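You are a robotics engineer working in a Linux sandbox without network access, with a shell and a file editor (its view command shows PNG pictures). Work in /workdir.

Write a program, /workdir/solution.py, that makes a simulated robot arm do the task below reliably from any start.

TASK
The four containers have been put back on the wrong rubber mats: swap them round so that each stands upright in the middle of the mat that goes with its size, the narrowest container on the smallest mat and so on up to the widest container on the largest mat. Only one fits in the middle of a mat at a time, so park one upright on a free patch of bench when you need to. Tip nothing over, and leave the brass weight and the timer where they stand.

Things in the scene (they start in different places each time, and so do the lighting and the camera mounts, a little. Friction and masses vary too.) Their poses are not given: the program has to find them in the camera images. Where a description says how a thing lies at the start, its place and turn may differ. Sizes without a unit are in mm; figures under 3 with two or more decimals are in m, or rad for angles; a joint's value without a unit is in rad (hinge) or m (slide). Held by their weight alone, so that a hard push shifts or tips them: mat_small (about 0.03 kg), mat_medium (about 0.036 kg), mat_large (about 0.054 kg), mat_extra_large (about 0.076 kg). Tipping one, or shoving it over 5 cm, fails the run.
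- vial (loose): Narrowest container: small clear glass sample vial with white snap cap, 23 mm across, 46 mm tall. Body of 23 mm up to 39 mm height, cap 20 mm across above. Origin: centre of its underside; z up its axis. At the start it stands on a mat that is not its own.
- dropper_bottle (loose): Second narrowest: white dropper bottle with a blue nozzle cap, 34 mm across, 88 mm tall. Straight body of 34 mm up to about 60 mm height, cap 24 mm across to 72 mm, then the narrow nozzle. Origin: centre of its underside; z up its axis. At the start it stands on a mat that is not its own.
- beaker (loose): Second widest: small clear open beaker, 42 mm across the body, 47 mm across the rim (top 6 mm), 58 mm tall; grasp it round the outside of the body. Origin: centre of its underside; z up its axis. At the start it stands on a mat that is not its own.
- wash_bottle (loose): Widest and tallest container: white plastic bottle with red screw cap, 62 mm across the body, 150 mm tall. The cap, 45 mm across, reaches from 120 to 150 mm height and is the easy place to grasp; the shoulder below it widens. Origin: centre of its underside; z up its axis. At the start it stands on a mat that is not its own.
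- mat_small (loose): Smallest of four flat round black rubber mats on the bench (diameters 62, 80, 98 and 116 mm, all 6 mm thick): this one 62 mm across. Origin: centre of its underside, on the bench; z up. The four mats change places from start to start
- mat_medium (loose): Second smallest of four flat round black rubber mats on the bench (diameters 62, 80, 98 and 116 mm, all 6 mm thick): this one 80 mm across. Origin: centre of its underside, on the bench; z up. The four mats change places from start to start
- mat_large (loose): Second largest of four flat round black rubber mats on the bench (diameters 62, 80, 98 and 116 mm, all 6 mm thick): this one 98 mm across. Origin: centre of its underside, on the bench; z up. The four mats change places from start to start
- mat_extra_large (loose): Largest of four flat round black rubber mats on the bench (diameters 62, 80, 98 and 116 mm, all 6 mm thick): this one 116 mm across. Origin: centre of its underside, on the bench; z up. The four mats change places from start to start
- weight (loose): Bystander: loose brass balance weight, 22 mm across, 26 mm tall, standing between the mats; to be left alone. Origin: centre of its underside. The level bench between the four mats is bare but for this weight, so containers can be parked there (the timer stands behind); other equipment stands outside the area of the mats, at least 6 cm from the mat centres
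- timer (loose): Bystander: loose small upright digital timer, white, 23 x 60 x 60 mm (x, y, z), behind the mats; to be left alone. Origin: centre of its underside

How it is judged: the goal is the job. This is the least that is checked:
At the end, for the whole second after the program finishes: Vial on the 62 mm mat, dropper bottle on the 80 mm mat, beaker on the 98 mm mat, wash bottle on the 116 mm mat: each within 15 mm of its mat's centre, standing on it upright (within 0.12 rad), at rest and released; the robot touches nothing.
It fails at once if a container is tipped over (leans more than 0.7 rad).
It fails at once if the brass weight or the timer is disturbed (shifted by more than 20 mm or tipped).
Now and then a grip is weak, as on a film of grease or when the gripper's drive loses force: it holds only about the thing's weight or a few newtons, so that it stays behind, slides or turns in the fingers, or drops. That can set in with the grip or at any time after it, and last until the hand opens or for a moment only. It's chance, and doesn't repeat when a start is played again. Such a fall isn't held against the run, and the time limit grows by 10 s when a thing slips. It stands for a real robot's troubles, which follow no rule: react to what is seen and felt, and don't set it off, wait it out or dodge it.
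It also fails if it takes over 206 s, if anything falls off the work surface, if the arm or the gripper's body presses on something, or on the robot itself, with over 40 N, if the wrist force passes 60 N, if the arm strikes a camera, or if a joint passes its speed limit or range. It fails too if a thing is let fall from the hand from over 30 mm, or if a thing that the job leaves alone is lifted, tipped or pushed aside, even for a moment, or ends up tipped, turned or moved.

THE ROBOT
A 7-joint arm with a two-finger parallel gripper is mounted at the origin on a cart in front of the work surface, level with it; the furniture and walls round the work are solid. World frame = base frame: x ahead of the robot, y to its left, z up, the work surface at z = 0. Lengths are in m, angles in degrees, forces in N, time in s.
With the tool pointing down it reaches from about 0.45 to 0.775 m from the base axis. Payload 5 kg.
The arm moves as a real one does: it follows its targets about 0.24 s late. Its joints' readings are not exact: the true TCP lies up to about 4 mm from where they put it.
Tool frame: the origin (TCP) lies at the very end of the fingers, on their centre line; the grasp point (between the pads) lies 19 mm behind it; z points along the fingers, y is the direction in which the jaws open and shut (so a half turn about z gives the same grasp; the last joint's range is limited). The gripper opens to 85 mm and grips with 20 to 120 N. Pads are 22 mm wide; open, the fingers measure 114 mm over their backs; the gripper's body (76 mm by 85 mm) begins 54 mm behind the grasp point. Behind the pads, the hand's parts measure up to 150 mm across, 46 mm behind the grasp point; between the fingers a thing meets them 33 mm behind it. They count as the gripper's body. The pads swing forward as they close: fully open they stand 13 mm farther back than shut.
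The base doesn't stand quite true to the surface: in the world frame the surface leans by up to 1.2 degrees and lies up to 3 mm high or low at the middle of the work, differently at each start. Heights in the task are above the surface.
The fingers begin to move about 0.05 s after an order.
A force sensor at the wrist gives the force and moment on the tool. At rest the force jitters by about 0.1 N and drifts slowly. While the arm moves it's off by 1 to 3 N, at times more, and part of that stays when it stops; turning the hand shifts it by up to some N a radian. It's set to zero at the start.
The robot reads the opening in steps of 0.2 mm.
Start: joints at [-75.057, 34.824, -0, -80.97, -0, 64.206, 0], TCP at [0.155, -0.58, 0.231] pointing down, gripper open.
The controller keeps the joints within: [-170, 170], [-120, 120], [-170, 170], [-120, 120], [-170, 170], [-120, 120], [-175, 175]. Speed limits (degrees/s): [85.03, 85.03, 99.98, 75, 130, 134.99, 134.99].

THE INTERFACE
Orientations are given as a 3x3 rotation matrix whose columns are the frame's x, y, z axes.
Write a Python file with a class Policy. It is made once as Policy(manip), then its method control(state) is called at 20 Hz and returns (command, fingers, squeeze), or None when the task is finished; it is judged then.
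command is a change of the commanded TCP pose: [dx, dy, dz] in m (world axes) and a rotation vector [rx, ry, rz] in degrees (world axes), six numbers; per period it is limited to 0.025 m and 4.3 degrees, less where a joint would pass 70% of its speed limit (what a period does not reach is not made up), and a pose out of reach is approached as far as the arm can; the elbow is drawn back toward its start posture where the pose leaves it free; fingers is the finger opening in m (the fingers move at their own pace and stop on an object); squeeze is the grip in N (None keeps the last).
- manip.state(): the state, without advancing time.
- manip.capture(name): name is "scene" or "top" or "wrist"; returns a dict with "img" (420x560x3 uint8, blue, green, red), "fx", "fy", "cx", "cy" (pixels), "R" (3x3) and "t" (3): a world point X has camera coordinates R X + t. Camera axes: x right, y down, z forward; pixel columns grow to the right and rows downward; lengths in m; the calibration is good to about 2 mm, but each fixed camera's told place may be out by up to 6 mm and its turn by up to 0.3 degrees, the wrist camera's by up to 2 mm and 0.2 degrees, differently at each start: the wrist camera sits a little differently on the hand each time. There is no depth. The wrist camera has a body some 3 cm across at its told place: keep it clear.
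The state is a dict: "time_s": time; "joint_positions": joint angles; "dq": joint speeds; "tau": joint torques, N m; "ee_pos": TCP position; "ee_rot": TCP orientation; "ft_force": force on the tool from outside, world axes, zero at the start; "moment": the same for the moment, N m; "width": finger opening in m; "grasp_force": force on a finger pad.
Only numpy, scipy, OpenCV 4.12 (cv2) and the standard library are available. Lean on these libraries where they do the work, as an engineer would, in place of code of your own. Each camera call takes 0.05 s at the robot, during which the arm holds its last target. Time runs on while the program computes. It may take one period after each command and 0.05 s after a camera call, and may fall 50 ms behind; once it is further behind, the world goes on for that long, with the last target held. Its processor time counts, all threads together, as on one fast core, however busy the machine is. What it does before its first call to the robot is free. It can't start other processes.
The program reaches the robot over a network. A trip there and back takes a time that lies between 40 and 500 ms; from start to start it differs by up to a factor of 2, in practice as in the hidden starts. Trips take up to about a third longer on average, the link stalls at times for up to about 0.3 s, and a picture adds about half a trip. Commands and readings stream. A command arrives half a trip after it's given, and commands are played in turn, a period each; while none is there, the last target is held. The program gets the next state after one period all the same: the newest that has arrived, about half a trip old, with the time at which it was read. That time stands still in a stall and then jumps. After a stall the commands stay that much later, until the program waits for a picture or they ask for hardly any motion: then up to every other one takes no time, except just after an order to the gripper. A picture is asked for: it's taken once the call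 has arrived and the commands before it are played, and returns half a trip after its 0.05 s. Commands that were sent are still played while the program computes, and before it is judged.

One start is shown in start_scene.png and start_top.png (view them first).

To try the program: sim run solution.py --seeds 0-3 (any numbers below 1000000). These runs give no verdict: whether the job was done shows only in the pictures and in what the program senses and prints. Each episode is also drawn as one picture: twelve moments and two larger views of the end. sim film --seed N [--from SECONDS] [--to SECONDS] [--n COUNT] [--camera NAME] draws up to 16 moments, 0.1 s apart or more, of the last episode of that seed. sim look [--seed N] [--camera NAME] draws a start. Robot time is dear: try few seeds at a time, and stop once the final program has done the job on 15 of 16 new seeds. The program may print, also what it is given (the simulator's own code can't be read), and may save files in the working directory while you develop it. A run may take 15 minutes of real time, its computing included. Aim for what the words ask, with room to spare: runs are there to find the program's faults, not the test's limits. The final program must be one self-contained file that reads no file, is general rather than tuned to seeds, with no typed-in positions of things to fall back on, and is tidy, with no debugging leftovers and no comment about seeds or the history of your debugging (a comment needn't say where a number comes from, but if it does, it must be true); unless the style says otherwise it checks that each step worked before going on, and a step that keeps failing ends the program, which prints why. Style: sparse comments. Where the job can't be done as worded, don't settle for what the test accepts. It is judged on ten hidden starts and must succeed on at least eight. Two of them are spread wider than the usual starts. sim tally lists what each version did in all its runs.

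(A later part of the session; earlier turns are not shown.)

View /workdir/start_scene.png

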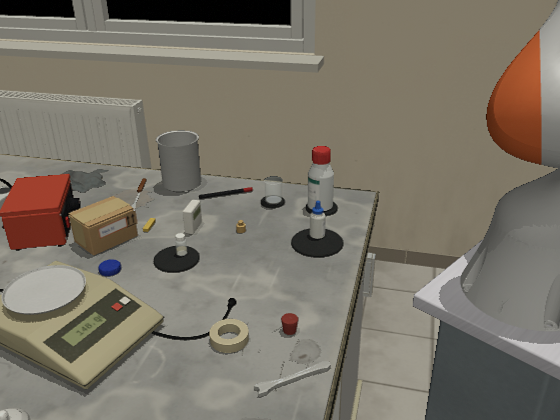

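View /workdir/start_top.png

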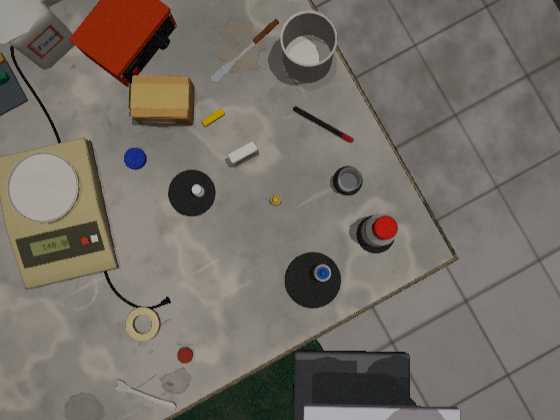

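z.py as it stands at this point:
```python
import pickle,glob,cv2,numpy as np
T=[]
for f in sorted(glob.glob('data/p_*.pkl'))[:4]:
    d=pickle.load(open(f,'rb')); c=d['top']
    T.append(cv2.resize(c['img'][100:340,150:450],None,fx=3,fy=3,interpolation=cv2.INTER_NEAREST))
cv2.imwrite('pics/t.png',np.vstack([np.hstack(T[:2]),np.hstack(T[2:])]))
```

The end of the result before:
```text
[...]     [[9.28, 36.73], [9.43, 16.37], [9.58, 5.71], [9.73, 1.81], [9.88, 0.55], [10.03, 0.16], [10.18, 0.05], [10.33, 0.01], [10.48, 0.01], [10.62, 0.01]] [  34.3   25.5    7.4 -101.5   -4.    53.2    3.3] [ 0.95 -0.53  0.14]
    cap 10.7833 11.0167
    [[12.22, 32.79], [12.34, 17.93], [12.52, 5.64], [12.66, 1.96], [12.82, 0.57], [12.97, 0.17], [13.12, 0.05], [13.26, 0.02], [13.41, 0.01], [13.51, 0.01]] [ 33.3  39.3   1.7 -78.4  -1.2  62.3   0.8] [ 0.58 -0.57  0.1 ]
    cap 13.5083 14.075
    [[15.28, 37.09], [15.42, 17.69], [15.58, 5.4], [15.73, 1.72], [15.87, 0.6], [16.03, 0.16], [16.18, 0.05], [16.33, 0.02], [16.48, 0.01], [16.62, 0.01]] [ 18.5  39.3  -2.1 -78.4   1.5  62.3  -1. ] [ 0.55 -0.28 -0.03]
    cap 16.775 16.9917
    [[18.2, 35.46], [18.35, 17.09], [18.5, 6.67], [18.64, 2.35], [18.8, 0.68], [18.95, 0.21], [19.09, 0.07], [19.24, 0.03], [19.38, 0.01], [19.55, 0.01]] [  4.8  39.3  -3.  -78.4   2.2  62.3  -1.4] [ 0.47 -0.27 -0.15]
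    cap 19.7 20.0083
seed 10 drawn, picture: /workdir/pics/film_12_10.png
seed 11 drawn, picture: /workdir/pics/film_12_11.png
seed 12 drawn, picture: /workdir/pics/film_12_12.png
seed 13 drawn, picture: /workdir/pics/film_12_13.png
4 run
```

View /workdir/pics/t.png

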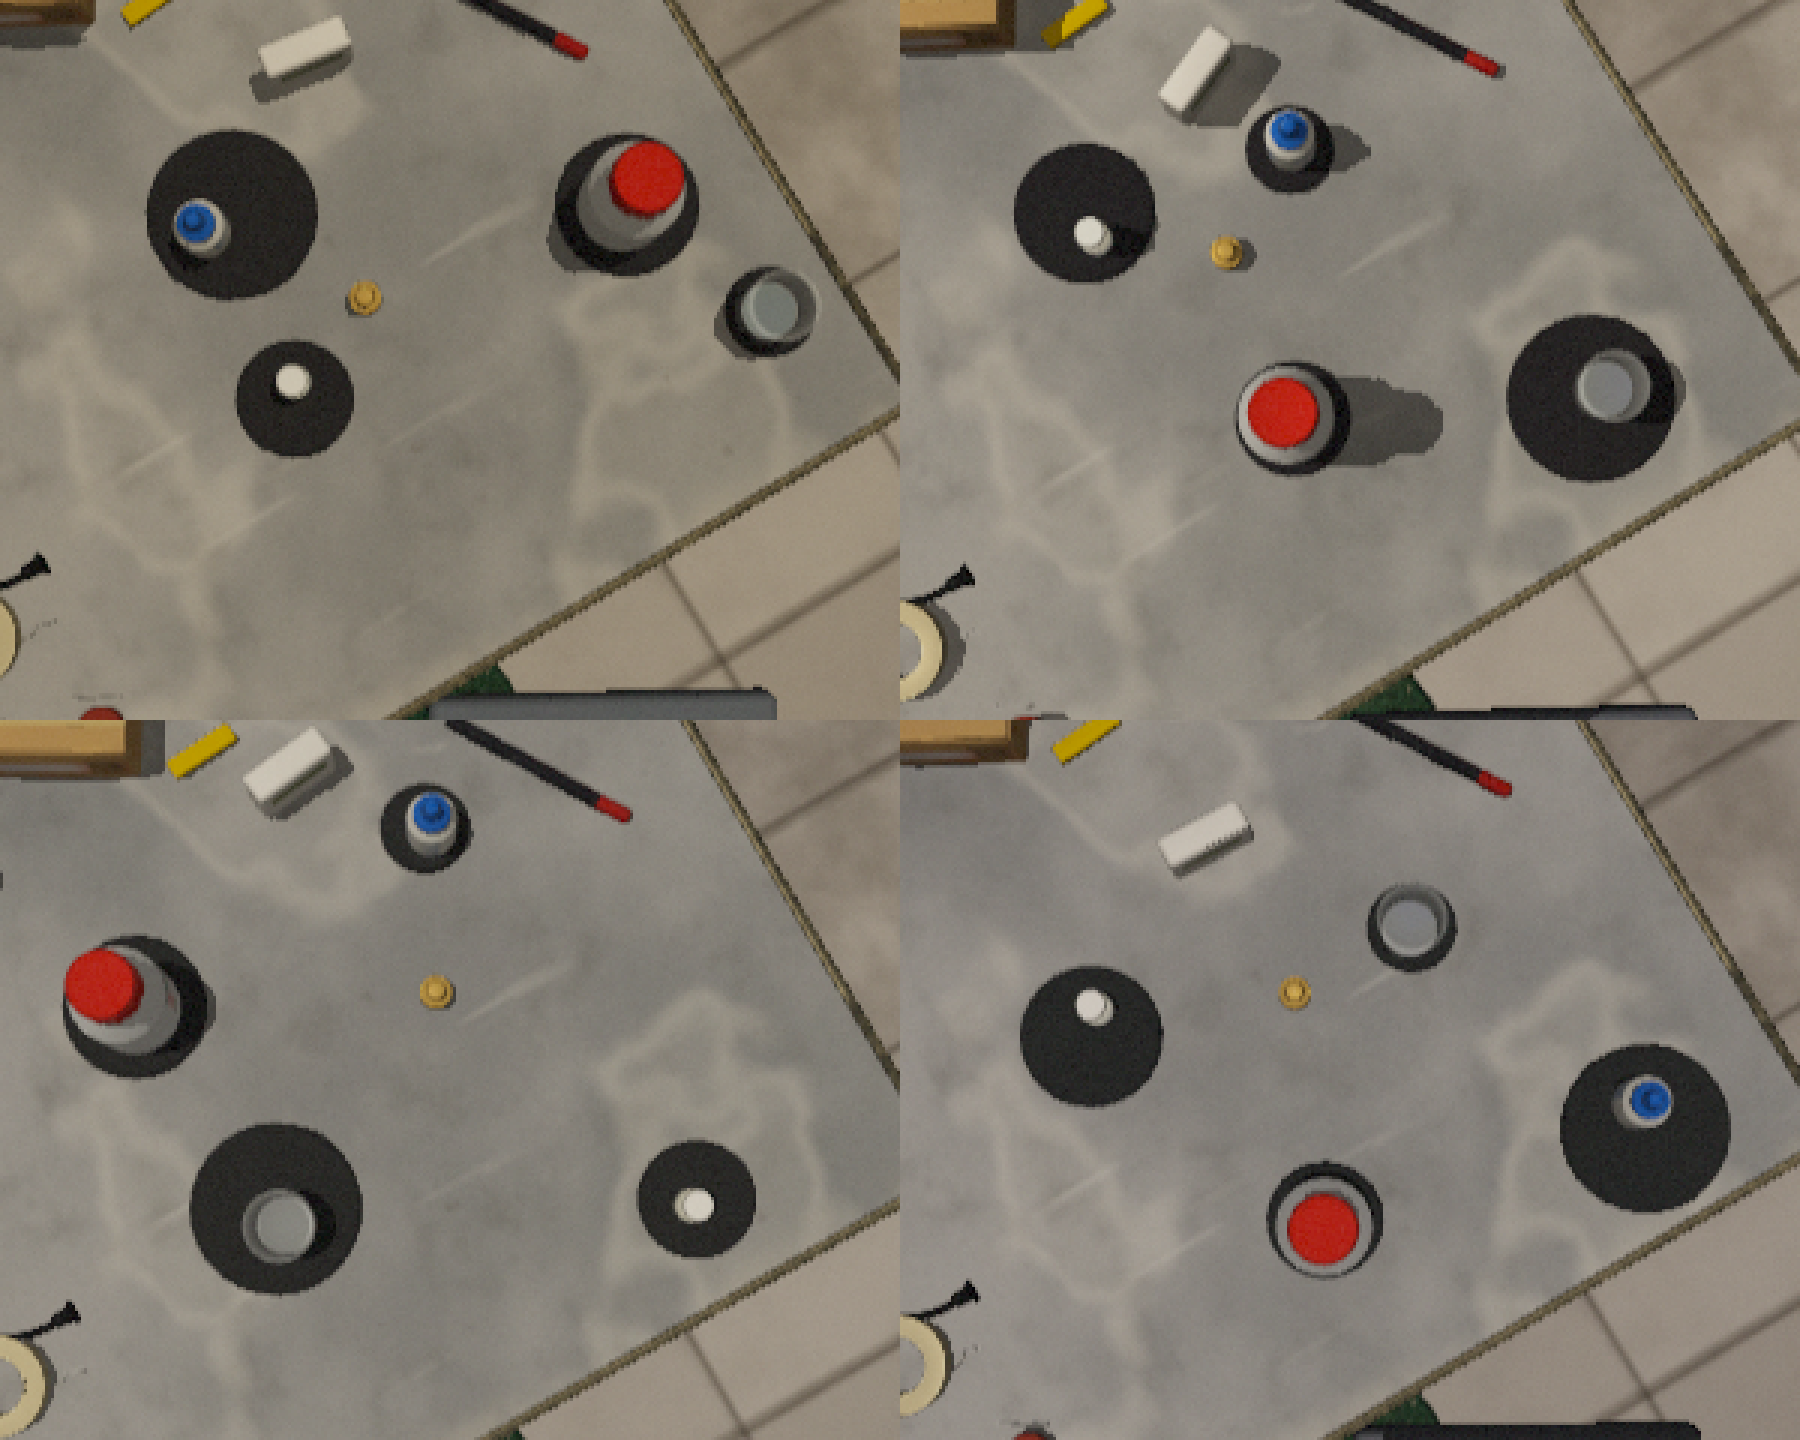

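```bash
cd /workdir; cat > z.py <<'E'
import pickle,glob,cv2,numpy as np
R=[]
for f in sorted(glob.glob('data/t_*.pkl')):
    d=pickle.load(open(f,'rb'))
    R.append([c['img'] for c in d['w']])
for k in range(2):
  cv2.imwrite('pics/t%d.png'%k,np.vstack([np.hstack(r[i:i+3]) for r in R[2*k:2*k+2] for i in (0,3)]))
E
python3 z.py
```

View /workdir/pics/t0.png

View /workdir/pics/t1.png

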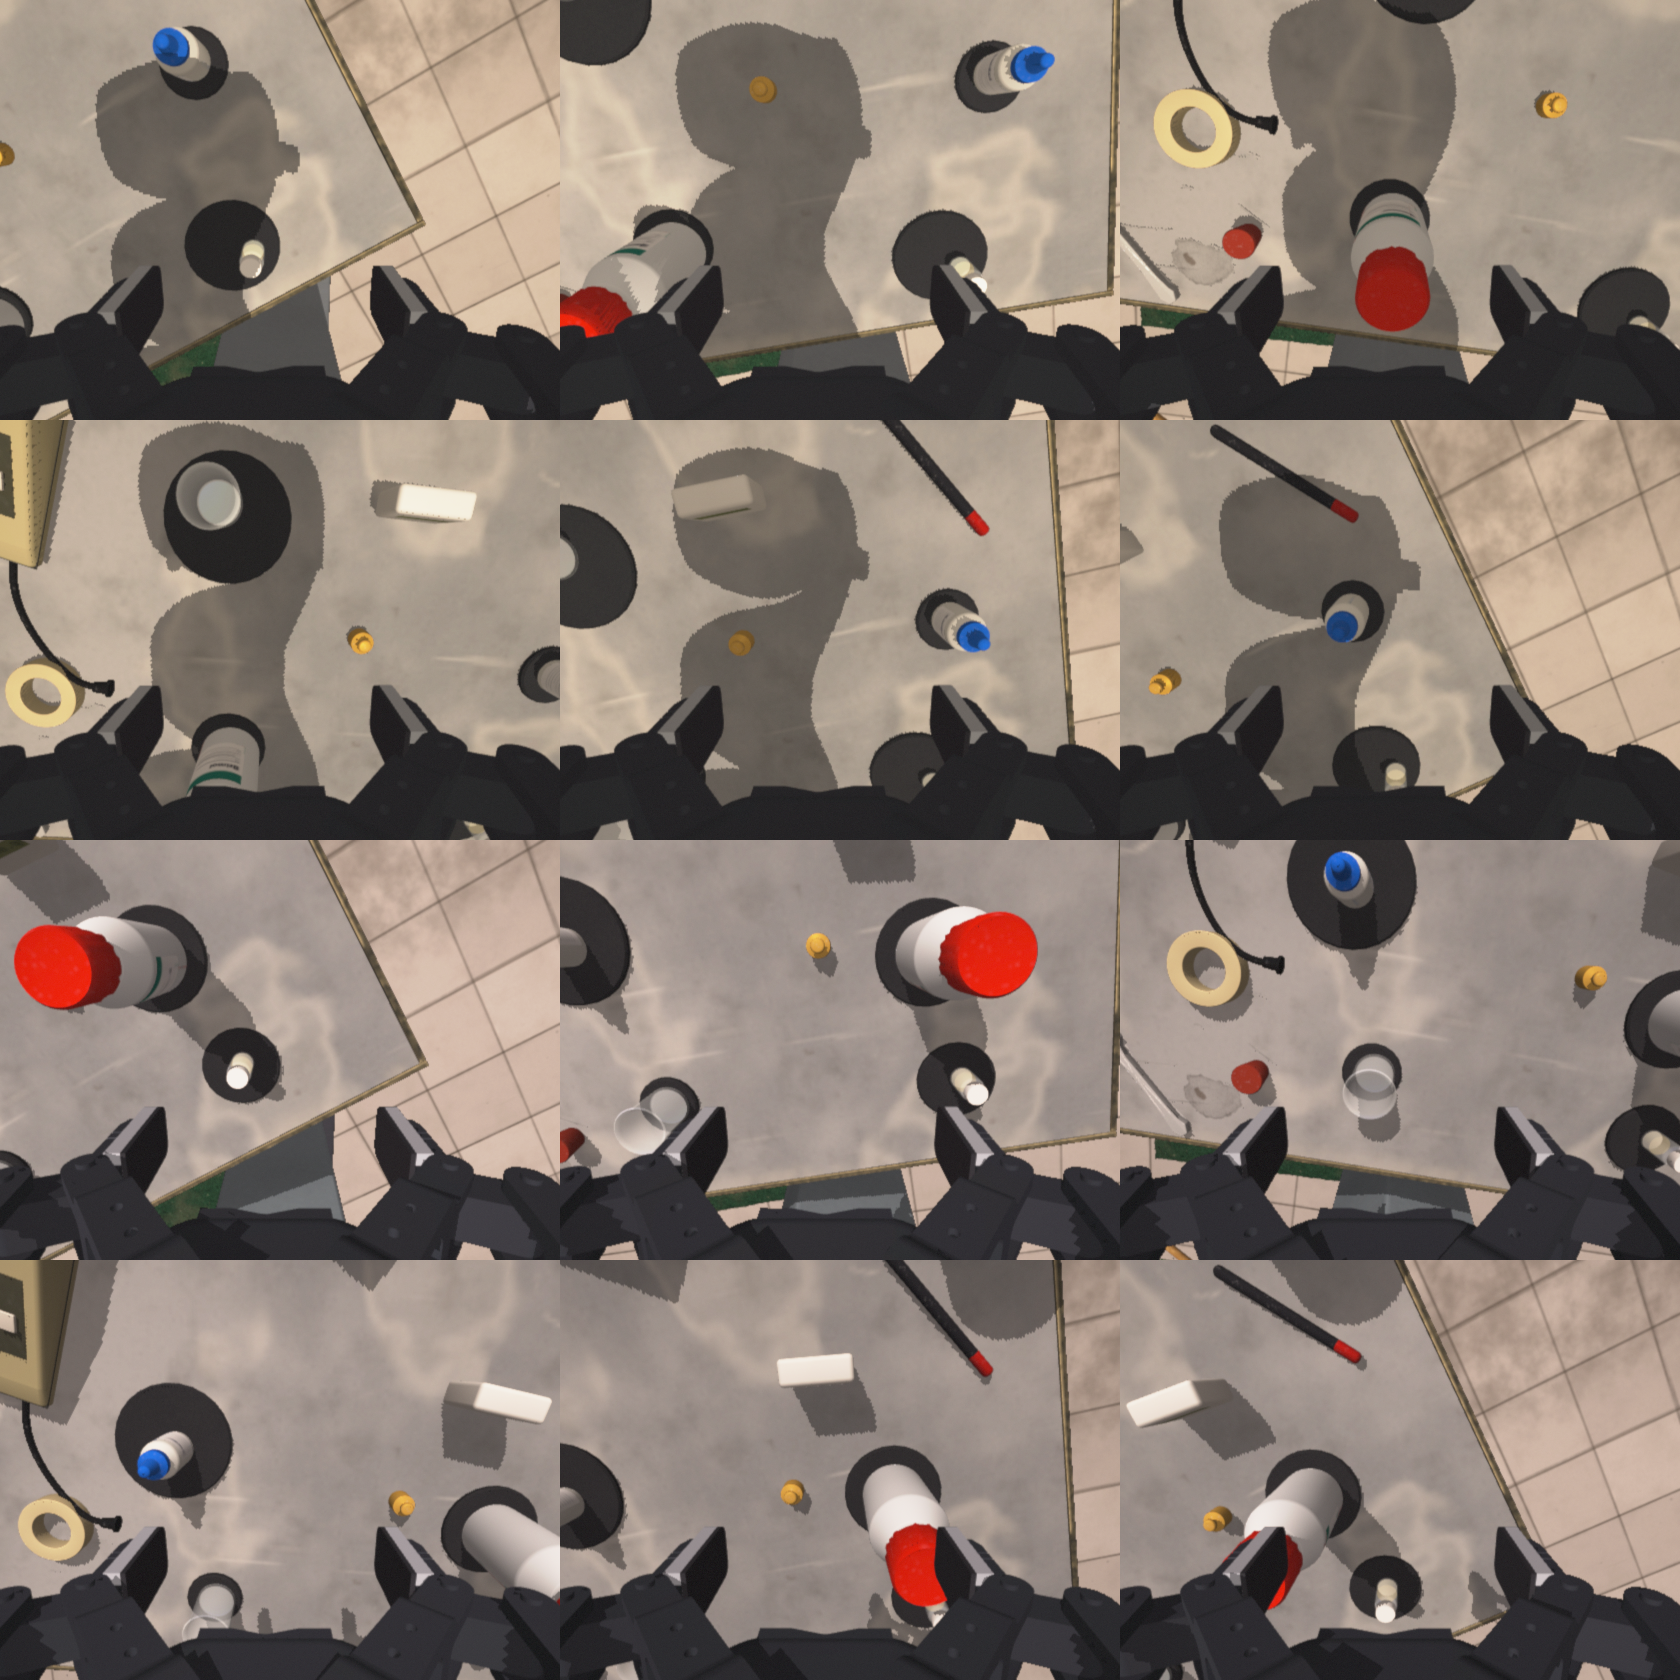

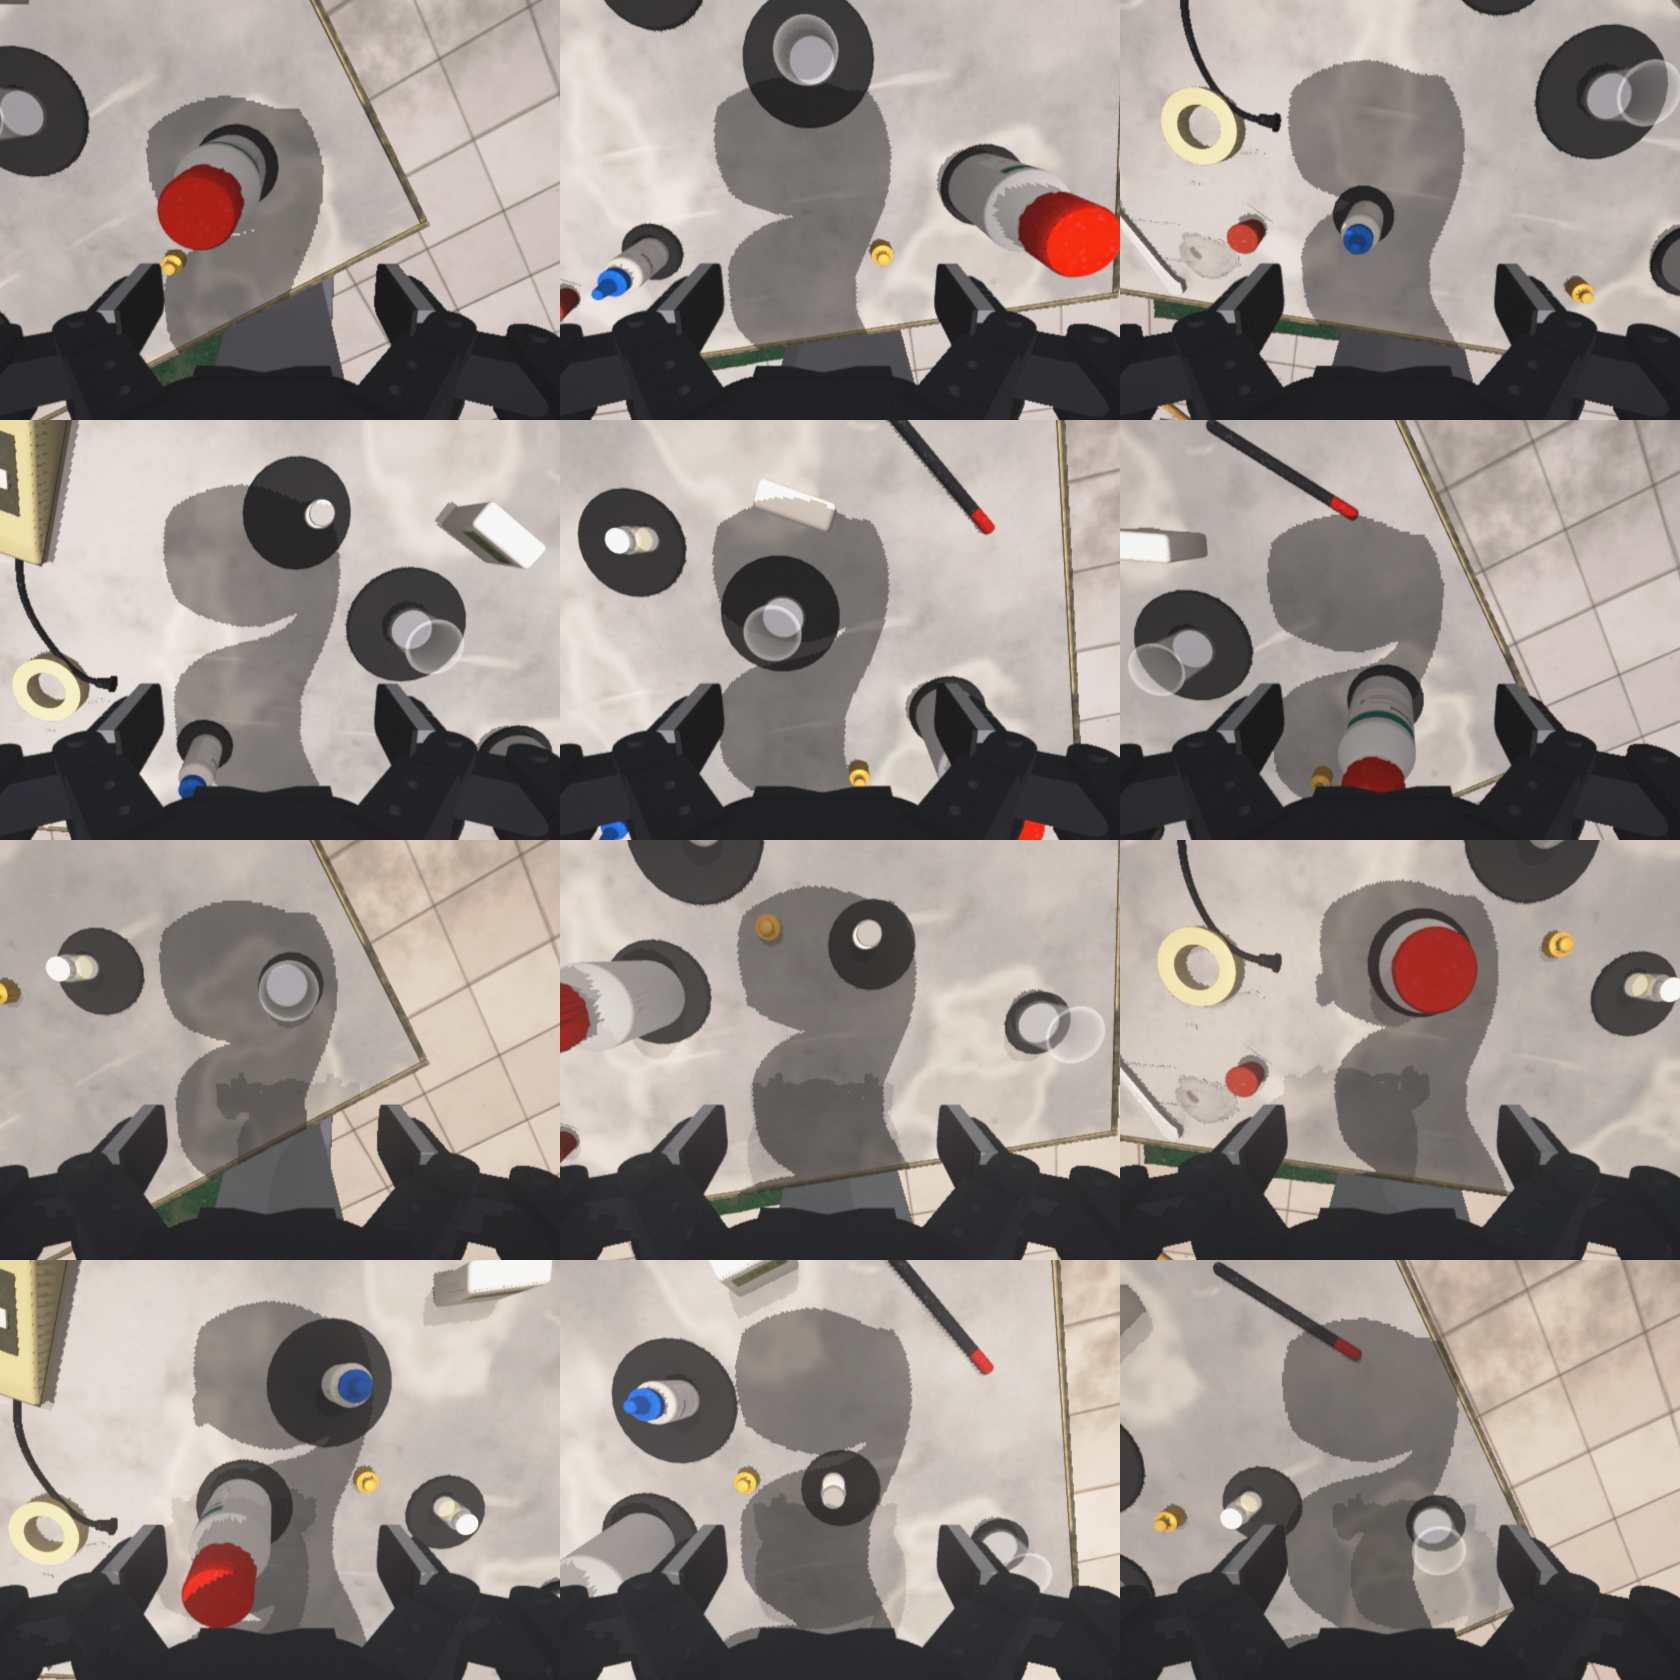

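```bash
cd /workdir; cat > vis.py <<'E'
from dataclasses import dataclass

import cv2
import numpy as np
from scipy.optimize import least_squares

MAT_RADII = (0.031, 0.040, 0.049, 0.058)
MAT_THICKNESS = 0.006
REACH = (0.42, 0.775)


@dataclass(frozen=True)
class Kind:
    name: str
    radius: float
    height: float
    grip_width: float
    grip_height: float  # fingertips above the underside
    rings: tuple        # outline as (cue, radius, height) circles


KINDS = (
    Kind("vial", 0.0115, 0.046, 0.023, 0.010,
         (("bright", 0.010, 0.046), ("bright", 0.010, 0.046), ("bright", 0.011, 0.003))),
    Kind("dropper bottle", 0.017, 0.088, 0.034, 0.042,
         (("blue", 0.012, 0.072), ("blue", 0.012, 0.061))),
    Kind("beaker", 0.0235, 0.058, 0.042, 0.010,
         (("line", 0.0225, 0.058), ("bright", 0.0235, 0.058), ("bright", 0.020, 0.003))),
    Kind("wash bottle", 0.031, 0.150, 0.045, 0.124,
         (("red", 0.0225, 0.150), ("red", 0.0225, 0.122))),
)
WEIGHT_RINGS = (("brass", 0.011, 0.015),)


def unit(angle):
    return np.stack([np.cos(angle), np.sin(angle), np.zeros_like(angle)], -1)


def disc_grid(centre, radius, step):
    ticks = np.arange(-round(radius / step), round(radius / step) + 1) * step
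    offsets = np.stack(np.meshgrid(ticks, ticks, [0.0]), -1).reshape(-1, 3)
    return centre + offsets[np.linalg.norm(offsets, axis=1) <= radius + 1e-9]


class View:
    """One calibrated picture, with the cue images that outlines are matched against."""

    def __init__(self, shot):
        K = np.array([[shot["fx"], 0, shot["cx"]], [0, shot["fy"], shot["cy"]], [0, 0, 1]])
        R, t = np.asarray(shot["R"]), np.asarray(shot["t"])
        self.P = K @ np.c_[R, t]
        self.eye = -R.T @ t
        self.focal = shot["fx"]
        self.img = shot["img"]
        b, g, r = cv2.split(cv2.GaussianBlur(self.img.astype(np.float32), (0, 0), 0.6))
        total = b + g + r + 30
        self.grey = (b + g + r) / 3
        log = np.log(self.grey + 10)
        self.cues = {
            "bright": log / 0.25, "line": log / 0.08, "dark": -log / 0.5,
            "red": np.maximum(r - 1.5 * np.maximum(g, b), 0) / total / 0.3,
            "blue": np.maximum(b - 1.3 * r, 0) / total / 0.15,
            "brass": np.maximum(np.minimum(r, 1.3 * g) - 1.5 * b, 0) / total / 0.12,
        }

    def project(self, points):
        h = points @ self.P[:, :3].T + self.P[:, 3]
        return (h[..., :2] / h[..., 2:]).astype(np.float32)

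    def sample(self, image, points):
        return cv2.remap(image, self.project(points), None, cv2.INTER_LINEAR, borderMode=cv2.BORDER_REPLICATE)

    def pixel_size(self, point):
        return (self.P[2] @ np.r_[point, 1]) / self.focal

    def match(self, rings, bases, slack=1.3):
        """How well the outline fits at each candidate base position, from 0 to 1."""
        spokes = unit(np.linspace(0, 2 * np.pi, 36, endpoint=False))
        score = 0
        for cue, radius, height in rings:
            centres = bases + [0, 0, height]
            gap = slack * self.pixel_size(centres.mean(0))

            def ring(r):
                return self.sample(self.cues[cue], centres[:, None] + r * spokes)

            if cue == "line":
                step = ring(radius) - np.maximum(ring(radius - 2 * gap), ring(radius + 2 * gap))
            else:
                step = ring(radius - gap) - ring(radius + gap)
            score = score + np.tanh(np.maximum(step, 0)).mean(1)
        return score / len(rings)

    def find(self, rings, bases, step):
        """Best base position near the candidates, which lie `step` apart, and its score."""
        slack = max(1.3, 0.7 * step / self.pixel_size(bases.mean(0)))
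        coarse = self.match(rings, bases, slack)
        peaks = np.vstack([disc_grid(b, step, step / 3) for b in bases[np.argsort(-coarse)[:12]]])
        fine = disc_grid(peaks[np.argmax(self.match(rings, peaks))], step / 2, step / 10)
        score = self.match(rings, fine)
        return fine[np.argmax(score)], float(score.max())

    def mat_edge(self, centre, radius):
        """Pixels on the outline of a mat whose top face lies at about `centre`."""
        spokes = unit(np.linspace(0, 2 * np.pi, 120, endpoint=False))
        offsets = np.arange(-20, 21) * 0.25 * self.pixel_size(centre)
        rim = self.mat_outline(centre, radius, spokes)
        profile = self.sample(self.grey, rim[:, None] + offsets[:, None] * spokes[:, None])
        inner, outer = profile[:, :6].mean(1), profile[:, -6:].mean(1)
        level = (profile - inner[:, None]) / np.maximum(outer - inner, 1)[:, None]
        edge = offsets[-1] - np.trapezoid(np.clip(level, 0, 1), offsets, axis=1)
        pixels = self.project(rim + edge[:, None] * spokes)
        clean = (outer > 1.4 * inner) & (np.abs(level[:, :10]).max(1) < 0.15) \
            & (np.abs(level[:, -10:] - 1).max(1) < 0.15) & (inner < 1.6 * np.percentile(inner, 30))
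        clean &= (pixels > 6).all(1) & (pixels < np.array(self.grey.shape[::-1]) - 7).all(1)
        return pixels[clean]

    def mat_outline(self, centre, radius, spokes):
        rim = centre + radius * spokes
        rim[:, 2] -= MAT_THICKNESS * (np.einsum("ij,ij->i", self.eye - rim, spokes) > 0)
        return rim

    def mat_misfit(self, pixels, centre, radius):
        rays = np.c_[pixels, np.ones(len(pixels))] @ np.linalg.inv(self.P[:, :3]).T
        return np.min([np.linalg.norm((self.eye + rays * (z - self.eye[2]) / rays[:, 2:] - centre)[:, :2], axis=1)
                       for z in (centre[2], centre[2] - MAT_THICKNESS)], axis=0) - radius
E
cat > tv.py <<'E'
from vis import *
import pickle,glob,time
np.set_printoptions(precision=1,suppress=True,linewidth=200)
def overhead(v):
    g=disc_grid(np.array([0,0,.006]),.82,.004); r=np.hypot(g[:,0],g[:,1])
    uv=v.project(g); g=g[(r>.38)&(g[:,0]>0)&(uv>10).all(1)&(uv<[550,410]).all(1)]
    g=g[:32000]
    out=[]
    for R in MAT_RADII:
        s=v.match((('dark',R,0),),g,1.6); b=g[s.argmax()]
        s2=s[np.linalg.norm(g-b,axis=1)>.05]
        p,sc=v.find((('dark',R,0),),disc_grid(b,.004,.004),.004)
        out.append(p); print('  mat',R,p*1e3,round(sc,2),'2nd',s2.max().round(2), g[np.linalg.norm(g-b,axis=1)>.05][s2.argmax()]*1e3,len(g))
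    S=[[v.find(k.rings,disc_grid(m,R-k.radius+.012,.002),.002) if R-k.radius>-.01 else (m,0) for m,R in zip(out,MAT_RADII)] for k in KINDS]
    print((np.array([[x[1] for x in s] for s in S])*100).round())
    print('  weight',v.find(WEIGHT_RINGS,g,.004))
    return out,S
for f in sorted(glob.glob('data/[pt]_*.pkl')):
    d=pickle.load(open(f,'rb')); t=time.time(); v=View(d['top']); print(f); mats,S=overhead(v); print(time.time()-t)
    for c in d.get('w',[]):
        w=View(c)
        for m,R in zip(mats,MAT_RADII):
            uv=w.project(m)
            if not(20<uv[0]<540 and 20<uv[1]<300): continue
            p,sc=w.find((('dark',R,0),),disc_grid(m,.025,.002),.002)
            for it in range(2):
                px=w.mat_edge(p,R)
                if len(px)<10: break
                r=least_squares(lambda q:w.mat_misfit(px,q,R)*1e3,p,loss='soft_l1',f_scale=.3,x_scale=1e-3); p=r.x
            print('    wrist',R,p*1e3,round(sc,2),len(px),np.std(r.fun).round(2),uv)
E
python3 tv.py
```

```text
data/p_1799215058280.pkl
  mat 0.031 [514.3 -44.    6. ] 0.86 2nd 0.51 [572.  72.   6.] 32000
  mat 0.04 [462.3 277.3   6. ] 0.96 2nd 0.48 [588.  60.   6.] 32000
  mat 0.049 [588.9  50.3   6. ] 0.94 2nd 0.46 [596. 324.   6.] 32000
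  mat 0.058 [586.7 317.3   6. ] 0.96 2nd 0.4 [596.  60.   6.] 32000
[[ 51. 100.  62.  62.]
 [  0.   0.   1.  98.]
 [ 60.  23.  36.  52.]
 [  0.   0.  79.   0.]]
  weight (array([0.5, 0.2, 0. ]), 0.9385976791381836)
2.6160693168640137
data/p_1799215058412.pkl
  mat 0.031 [651.6 214.3   6. ] 0.93 2nd 0.49 [476. 216.   6.] 32000
  mat 0.04 [465.3 219.1   6. ] 0.78 2nd 0.45 [616. 348.   6.] 32000
  mat 0.049 [611.1 357.3   6. ] 0.97 2nd 0.44 [480.   4.   6.] 32000
  mat 0.058 [472.4  12.4   6. ] 0.97 2nd 0.36 [600. 364.   6.] 32000
[[70. 51. 95. 48.]
 [97.  1.  0.  0.]
 [55. 36. 30. 75.]
 [ 0. 84.  0.  0.]]
  weight (array([0.6, 0.3, 0. ]), 0.9216593503952026)
1.9953088760375977
data/p_1799215059519.pkl
  mat 0.031 [692.4 206.7   6. ] 0.95 2nd 0.56 [568. 380.   6.] 31191
  mat 0.04 [440.   23.1   6. ] 0.96 2nd 0.5 [564. 392.   6.] 31191
  mat 0.049 [569.7 404.9   6. ] 0.9 2nd 0.5 [428. 316.   6.] 31191
  mat 0.058 [432.9 306.3   6. ] 0.96 2nd 0.37 [580. 404.   6.] 31191
[[65. 95. 69. 50.]
 [97.  0.  0.  0.]
 [51. 24. 35. 73.]
 [ 0.  0. 68.  0.]]
  weight (array([0.6, 0.2, 0. ]), 0.9111743569374084)
1.906803846359253
data/p_1799215059858.pkl
  mat 0.031 [604.  132.4   6. ] 0.81 2nd 0.51 [400. 204.   6.] 32000
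  mat 0.04 [402.7 194.7   6. ] 0.86 2nd 0.43 [528. 364.   6.] 32000
  mat 0.049 [531.1 352.9   6. ] 0.96 2nd 0.43 [464. -12.   6.] 32000
  mat 0.058 [463.6 -24.5   6. ] 0.96 2nd 0.36 [504. 616.   6.] 32000
[[46. 51. 96. 62.]
 [ 0.  0.  0. 98.]
 [60. 33. 25. 54.]
 [ 0. 83.  0.  0.]]
  weight (array([0.6, 0.2, 0. ]), 0.8945953845977783)
1.9971065521240234
data/p_1799215065932.pkl
  mat 0.031 [490.7 412.    6. ] 0.91 2nd 0.5 [552.  24.   6.] 32000
  mat 0.04 [501.7 218.3   6. ] 0.97 2nd 0.51 [528.  44.   6.] 32000
  mat 0.049 [536.  36.   6.] 0.95 2nd 0.46 [336. 264.   6.] 32000
  mat 0.058 [335.6 274.3   6. ] 0.98 2nd 0.34 [460. 612.   6.] 32000
[[46. 99. 70. 63.]
 [ 0.  0.  0. 98.]
 [54. 25. 37. 51.]
 [ 0.  0. 81.  0.]]
  weight (array([0.6, 0.2, 0. ]), 0.9403309226036072)
2.366533041000366
data/p_1799215066440.pkl
  mat 0.031 [437.7 -35.6   6. ] 0.91 2nd 0.49 [544. 424.   6.] 31247
  mat 0.04 [401.7 280.9   6. ] 0.85 2nd 0.46 [520. 440.   6.] 31247
  mat 0.049 [524.4 429.3   6. ] 0.98 2nd 0.43 [556. 100.   6.] 31247
  mat 0.058 [564.  107.6   6. ] 0.97 2nd 0.34 [500. 620.   6.] 31247
[[50. 66. 96. 67.]
 [ 0.  0.  0. 98.]
 [63. 36. 27. 51.]
 [ 0. 83.  0.  0.]]
  weight (array([0.6, 0.2, 0. ]), 0.9168114066123962)
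1.9651844501495361
data/p_1799215068026.pkl
  mat 0.031 [385.7 308.9   6. ] 0.94 2nd 0.49 [520.  12.   6.] 32000
  mat 0.04 [580.4 178.7   6. ] 0.97 2nd 0.49 [500.  36.   6.] 32000
  mat 0.049 [508.9  31.2   6. ] 0.96 2nd 0.46 [504. 460.   6.] 32000
  mat 0.058 [503.6 447.6   6. ] 0.98 2nd 0.37 [504. 624.   6.] 32000
[[45. 98. 70. 60.]
 [ 0.  0.  0. 98.]
 [58. 30. 40. 54.]
 [ 0.  0. 83.  0.]]
  weight (array([0.5, 0.3, 0. ]), 0.929948091506958)
2.044019937515259
data/p_1799215068203.pkl
  mat 0.031 [415.1 319.6   6. ] 0.84 2nd 0.45 [480. 612.   6.] 32000
  mat 0.04 [625.3  24.5   6. ] 0.63 2nd 0.39 [308. 492.   6.] 32000
  mat 0.049 [525.3 258.3   6. ] 0.9 2nd 0.4 [628.  16.   6.] 32000
  mat 0.058 [470.3  98.3   6. ] 0.91 2nd 0.34 [504. 620.   6.] 32000
[[41. 60. 99. 58.]
 [ 0.  0.  0. 93.]
 [51. 31. 22. 44.]
 [ 0. 56.  0.  0.]]
  weight (array([0.6, 0.4, 0. ]), 0.8228998184204102)
2.025845766067505
data/t_1799215245960.pkl
  mat 0.031 [608.4  73.3   6. ] 0.93 2nd 0.5 [352. 316.   6.] 32000
  mat 0.04 [353.3 305.3   6. ] 0.73 2nd 0.41 [440.  36.   6.] 32000
  mat 0.049 [434.7  45.7   6. ] 0.93 2nd 0.39 [548. 420.   6.] 32000
  mat 0.058 [553.3 429.7   6. ] 0.92 2nd 0.32 [424.  52.   6.] 32000
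[[63. 57. 96. 44.]
 [96.  0.  0.  0.]
 [43. 32. 22. 77.]
 [ 0. 60.  0.  0.]]
  weight (array([0.5, 0.3, 0. ]), 0.8561809659004211)
2.0066847801208496
    wrist 0.031 [610.7  72.2   2.1] 0.72 85 0.15 [190.5  65.3]
    wrist 0.049 [434.6  42.5   3.6] 0.89 119 0.15 [228.4 247.8]
    wrist 0.031 [612.   71.1   1.5] 0.72 87 0.23 [428.   79.6]
    wrist 0.04 [352.5 303.2   8.4] 0.56 57 0.33 [110.8 245.9]
    wrist 0.049 [436.1  41.9   3.5] 0.75 94 0.26 [376.2 257.7]
    wrist 0.04 [353.7 302.8   7.8] 0.57 65 0.16 [267.2 217.6]
    wrist 0.058 [553.5 429.1   7.1] 0.9 103 0.22 [226.6  99.5]
    wrist 0.031 [610.9  70.2   2. ] 0.72 86 0.24 [384.4 202.2]
    wrist 0.031 [609.3  71.1   1.3] 0.68 84 0.14 [229.3 193.7]
data/t_1799215246252.pkl
  mat 0.031 [318.3 306.7   6. ] 0.93 2nd 0.56 [564.  96.   6.] 31162
  mat 0.04 [447.5  35.2   6. ] 0.96 2nd 0.47 [552. 100.   6.] 31162
  mat 0.049 [551.6 112.4   6. ] 0.94 2nd 0.45 [452. 440.   6.] 31162
  mat 0.058 [446.3 431.1   6. ] 0.96 2nd 0.35 [552. 100.   6.] 31162
[[49. 96. 74. 60.]
 [ 0.  0.  0. 97.]
 [63. 26. 35. 52.]
 [ 0.  0. 79.  0.]]
  weight (array([0.5, 0.2, 0. ]), 0.9056811928749084)
2.0484375953674316
    wrist 0.04 [455.2  33.1  -0.9] 0.86 110 0.39 [238.3 236. ]
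    wrist 0.049 [560.7 111.8   1.2] 0.6 73 0.33 [152.6 130.5]
    wrist 0.031 [323.5 307.1  -5.9] 0.66 67 0.44 [101.9 275. ]
    wrist 0.04 [457.2  31.4  -1. ] 0.76 93 0.27 [390.8 250.1]
    wrist 0.049 [562.7 111.2   1.7] 0.58 69 0.31 [362.7 125.2]
    wrist 0.031 [327.7 305.6  -2. ] 0.72 71 0.16 [244.1 242. ]
    wrist 0.058 [456.8 433.3  -0.6] 0.55 61 0.32 [225.   52.5]
    wrist 0.049 [563.7 109.7   2.3] 0.67 82 0.43 [481.8 280.3]
    wrist 0.058 [455.9 432.4  -1.9] 0.73 113 0.47 [167.  193.2]
    wrist 0.049 [561.6 110.    1.8] 0.61 80 0.18 [327.8 242.9]
    wrist 0.049 [559.5 111.3  -0.2] 0.61 73 0.3 [190.1 246.1]
data/t_1799215253684.pkl
  mat 0.031 [336.9 327.6   6. ] 0.98 2nd 0.48 [580. 400.   6.] 32000
  mat 0.04 [515.1  39.1   6. ] 0.88 2nd 0.43 [584. 372.   6.] 32000
  mat 0.049 [589.3 381.7   6. ] 0.98 2nd 0.43 [568. 224.   6.] 32000
  mat 0.058 [564.  233.7   6. ] 0.97 2nd 0.34 [596. 372.   6.] 32000
[[65. 65. 94. 47.]
 [98.  0.  0.  0.]
 [49. 37. 30. 76.]
 [ 0. 79.  0.  0.]]
  weight (array([0.4, 0.1, 0. ]), 0.8942139148712158)
2.2583107948303223
    wrist 0.04 [517.7  35.3   7. ] 0.55 61 0.13 [232.4 169.5]
    wrist 0.058 [566.2 231.3   6.9] 0.61 70 0.36 [ 20.2 116.6]
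    wrist 0.031 [334.  326.   -1.9] 0.78 89 0.28 [ 85.8 252.9]
    wrist 0.04 [519.   35.1   6.9] 0.64 52 0.35 [416.6 188. ]
    wrist 0.058 [567.5 230.6   7.6] 0.75 91 0.13 [243.4  63.5]
    wrist 0.031 [337.3 324.1   0.4] 0.73 84 0.2 [239.4 215.8]
    wrist 0.058 [568.4 231.6   7.5] 0.82 98 0.21 [475.4  96.9]
    wrist 0.049 [592.7 379.7   6.4] 0.94 119 0.12 [292.3  96.6]
    wrist 0.058 [568.  230.2   7.1] 0.89 93 0.25 [399.9 207.6]
    wrist 0.04 [517.5  33.8   6.8] 0.66 58 0.51 [381.6 293.2]
    wrist 0.049 [591.1 380.7   4.3] 0.95 120 0.36 [ 68.3 125.7]
    wrist 0.058 [566.6 229.8   6.2] 0.91 113 0.22 [215.4 197.1]
    wrist 0.04 [516.5  34.6   7.6] 0.64 57 0.35 [260.6 282. ]
    wrist 0.058 [564.9 231.3   5.3] 0.88 98 0.44 [ 69.2 228.7]
data/t_1799215256605.pkl
  mat 0.031 [537.7 -11.1   6. ] 0.79 2nd 0.41 [448. 364.   6.] 31871
  mat 0.04 [551.1 167.1   6. ] 0.9 2nd 0.4 [448. 332.   6.] 31871
  mat 0.049 [442.7 342.3   6. ] 0.88 2nd 0.37 [580. 332.   6.] 31871
  mat 0.058 [587.2 341.3   6. ] 0.92 2nd 0.32 [452. 348.   6.] 31871
[[44. 99. 63. 57.]
 [ 0.  0.  0. 93.]
 [59. 21. 33. 51.]
 [ 0.  0. 61.  0.]]
  weight (array([0.5, 0.3, 0. ]), 0.844041109085083)
2.431842565536499
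    wrist 0.031 [537.6 -16.3   6.5] 0.52 37 0.12 [284.7 145.7]
    wrist 0.04 [549.7 163.9   3.8] 0.79 106 0.23 [ 94.1 131. ]
    wrist 0.031 [539.9 -17.5   2.4] 0.77 72 0.43 [473.5 183.9]
    wrist 0.04 [551.5 163.8   5.3] 0.83 114 0.22 [307.8 104.6]
    wrist 0.049 [440.9 338.7   6.7] 0.66 84 0.21 [ 93.9 150.3]
    wrist 0.04 [554.3 163.3   3. ] 0.81 102 0.37 [512.  155.2]
    wrist 0.049 [442.5 339.7   7.5] 0.63 71 0.16 [298.1 122.5]
    wrist 0.04 [552.7 161.4   2.2] 0.77 89 0.27 [442.1 253.2]
    wrist 0.049 [441.8 338.4   6.9] 0.6 79 0.21 [241.2 244.2]
    wrist 0.058 [587.6 339.4   6.6] 0.85 113 0.23 [326.5 124.4]
    wrist 0.031 [539.2 -16.    5.4] 0.48 44 0.41 [433.9 287.4]
    wrist 0.04 [550.8 162.7   4.3] 0.77 96 0.26 [276.3 228.2]
    wrist 0.049 [438.9 338.7   4.5] 0.41 52 0.2 [ 85.4 275.1]
    wrist 0.058 [586.2 338.3   6.3] 0.9 113 0.28 [110.9 141.1]
    wrist 0.031 [536.4 -17.6   2.1] 0.71 67 0.37 [309.8 264.4]
    wrist 0.04 [549.  162.9   4.1] 0.63 82 0.27 [136.4 244. ]
```

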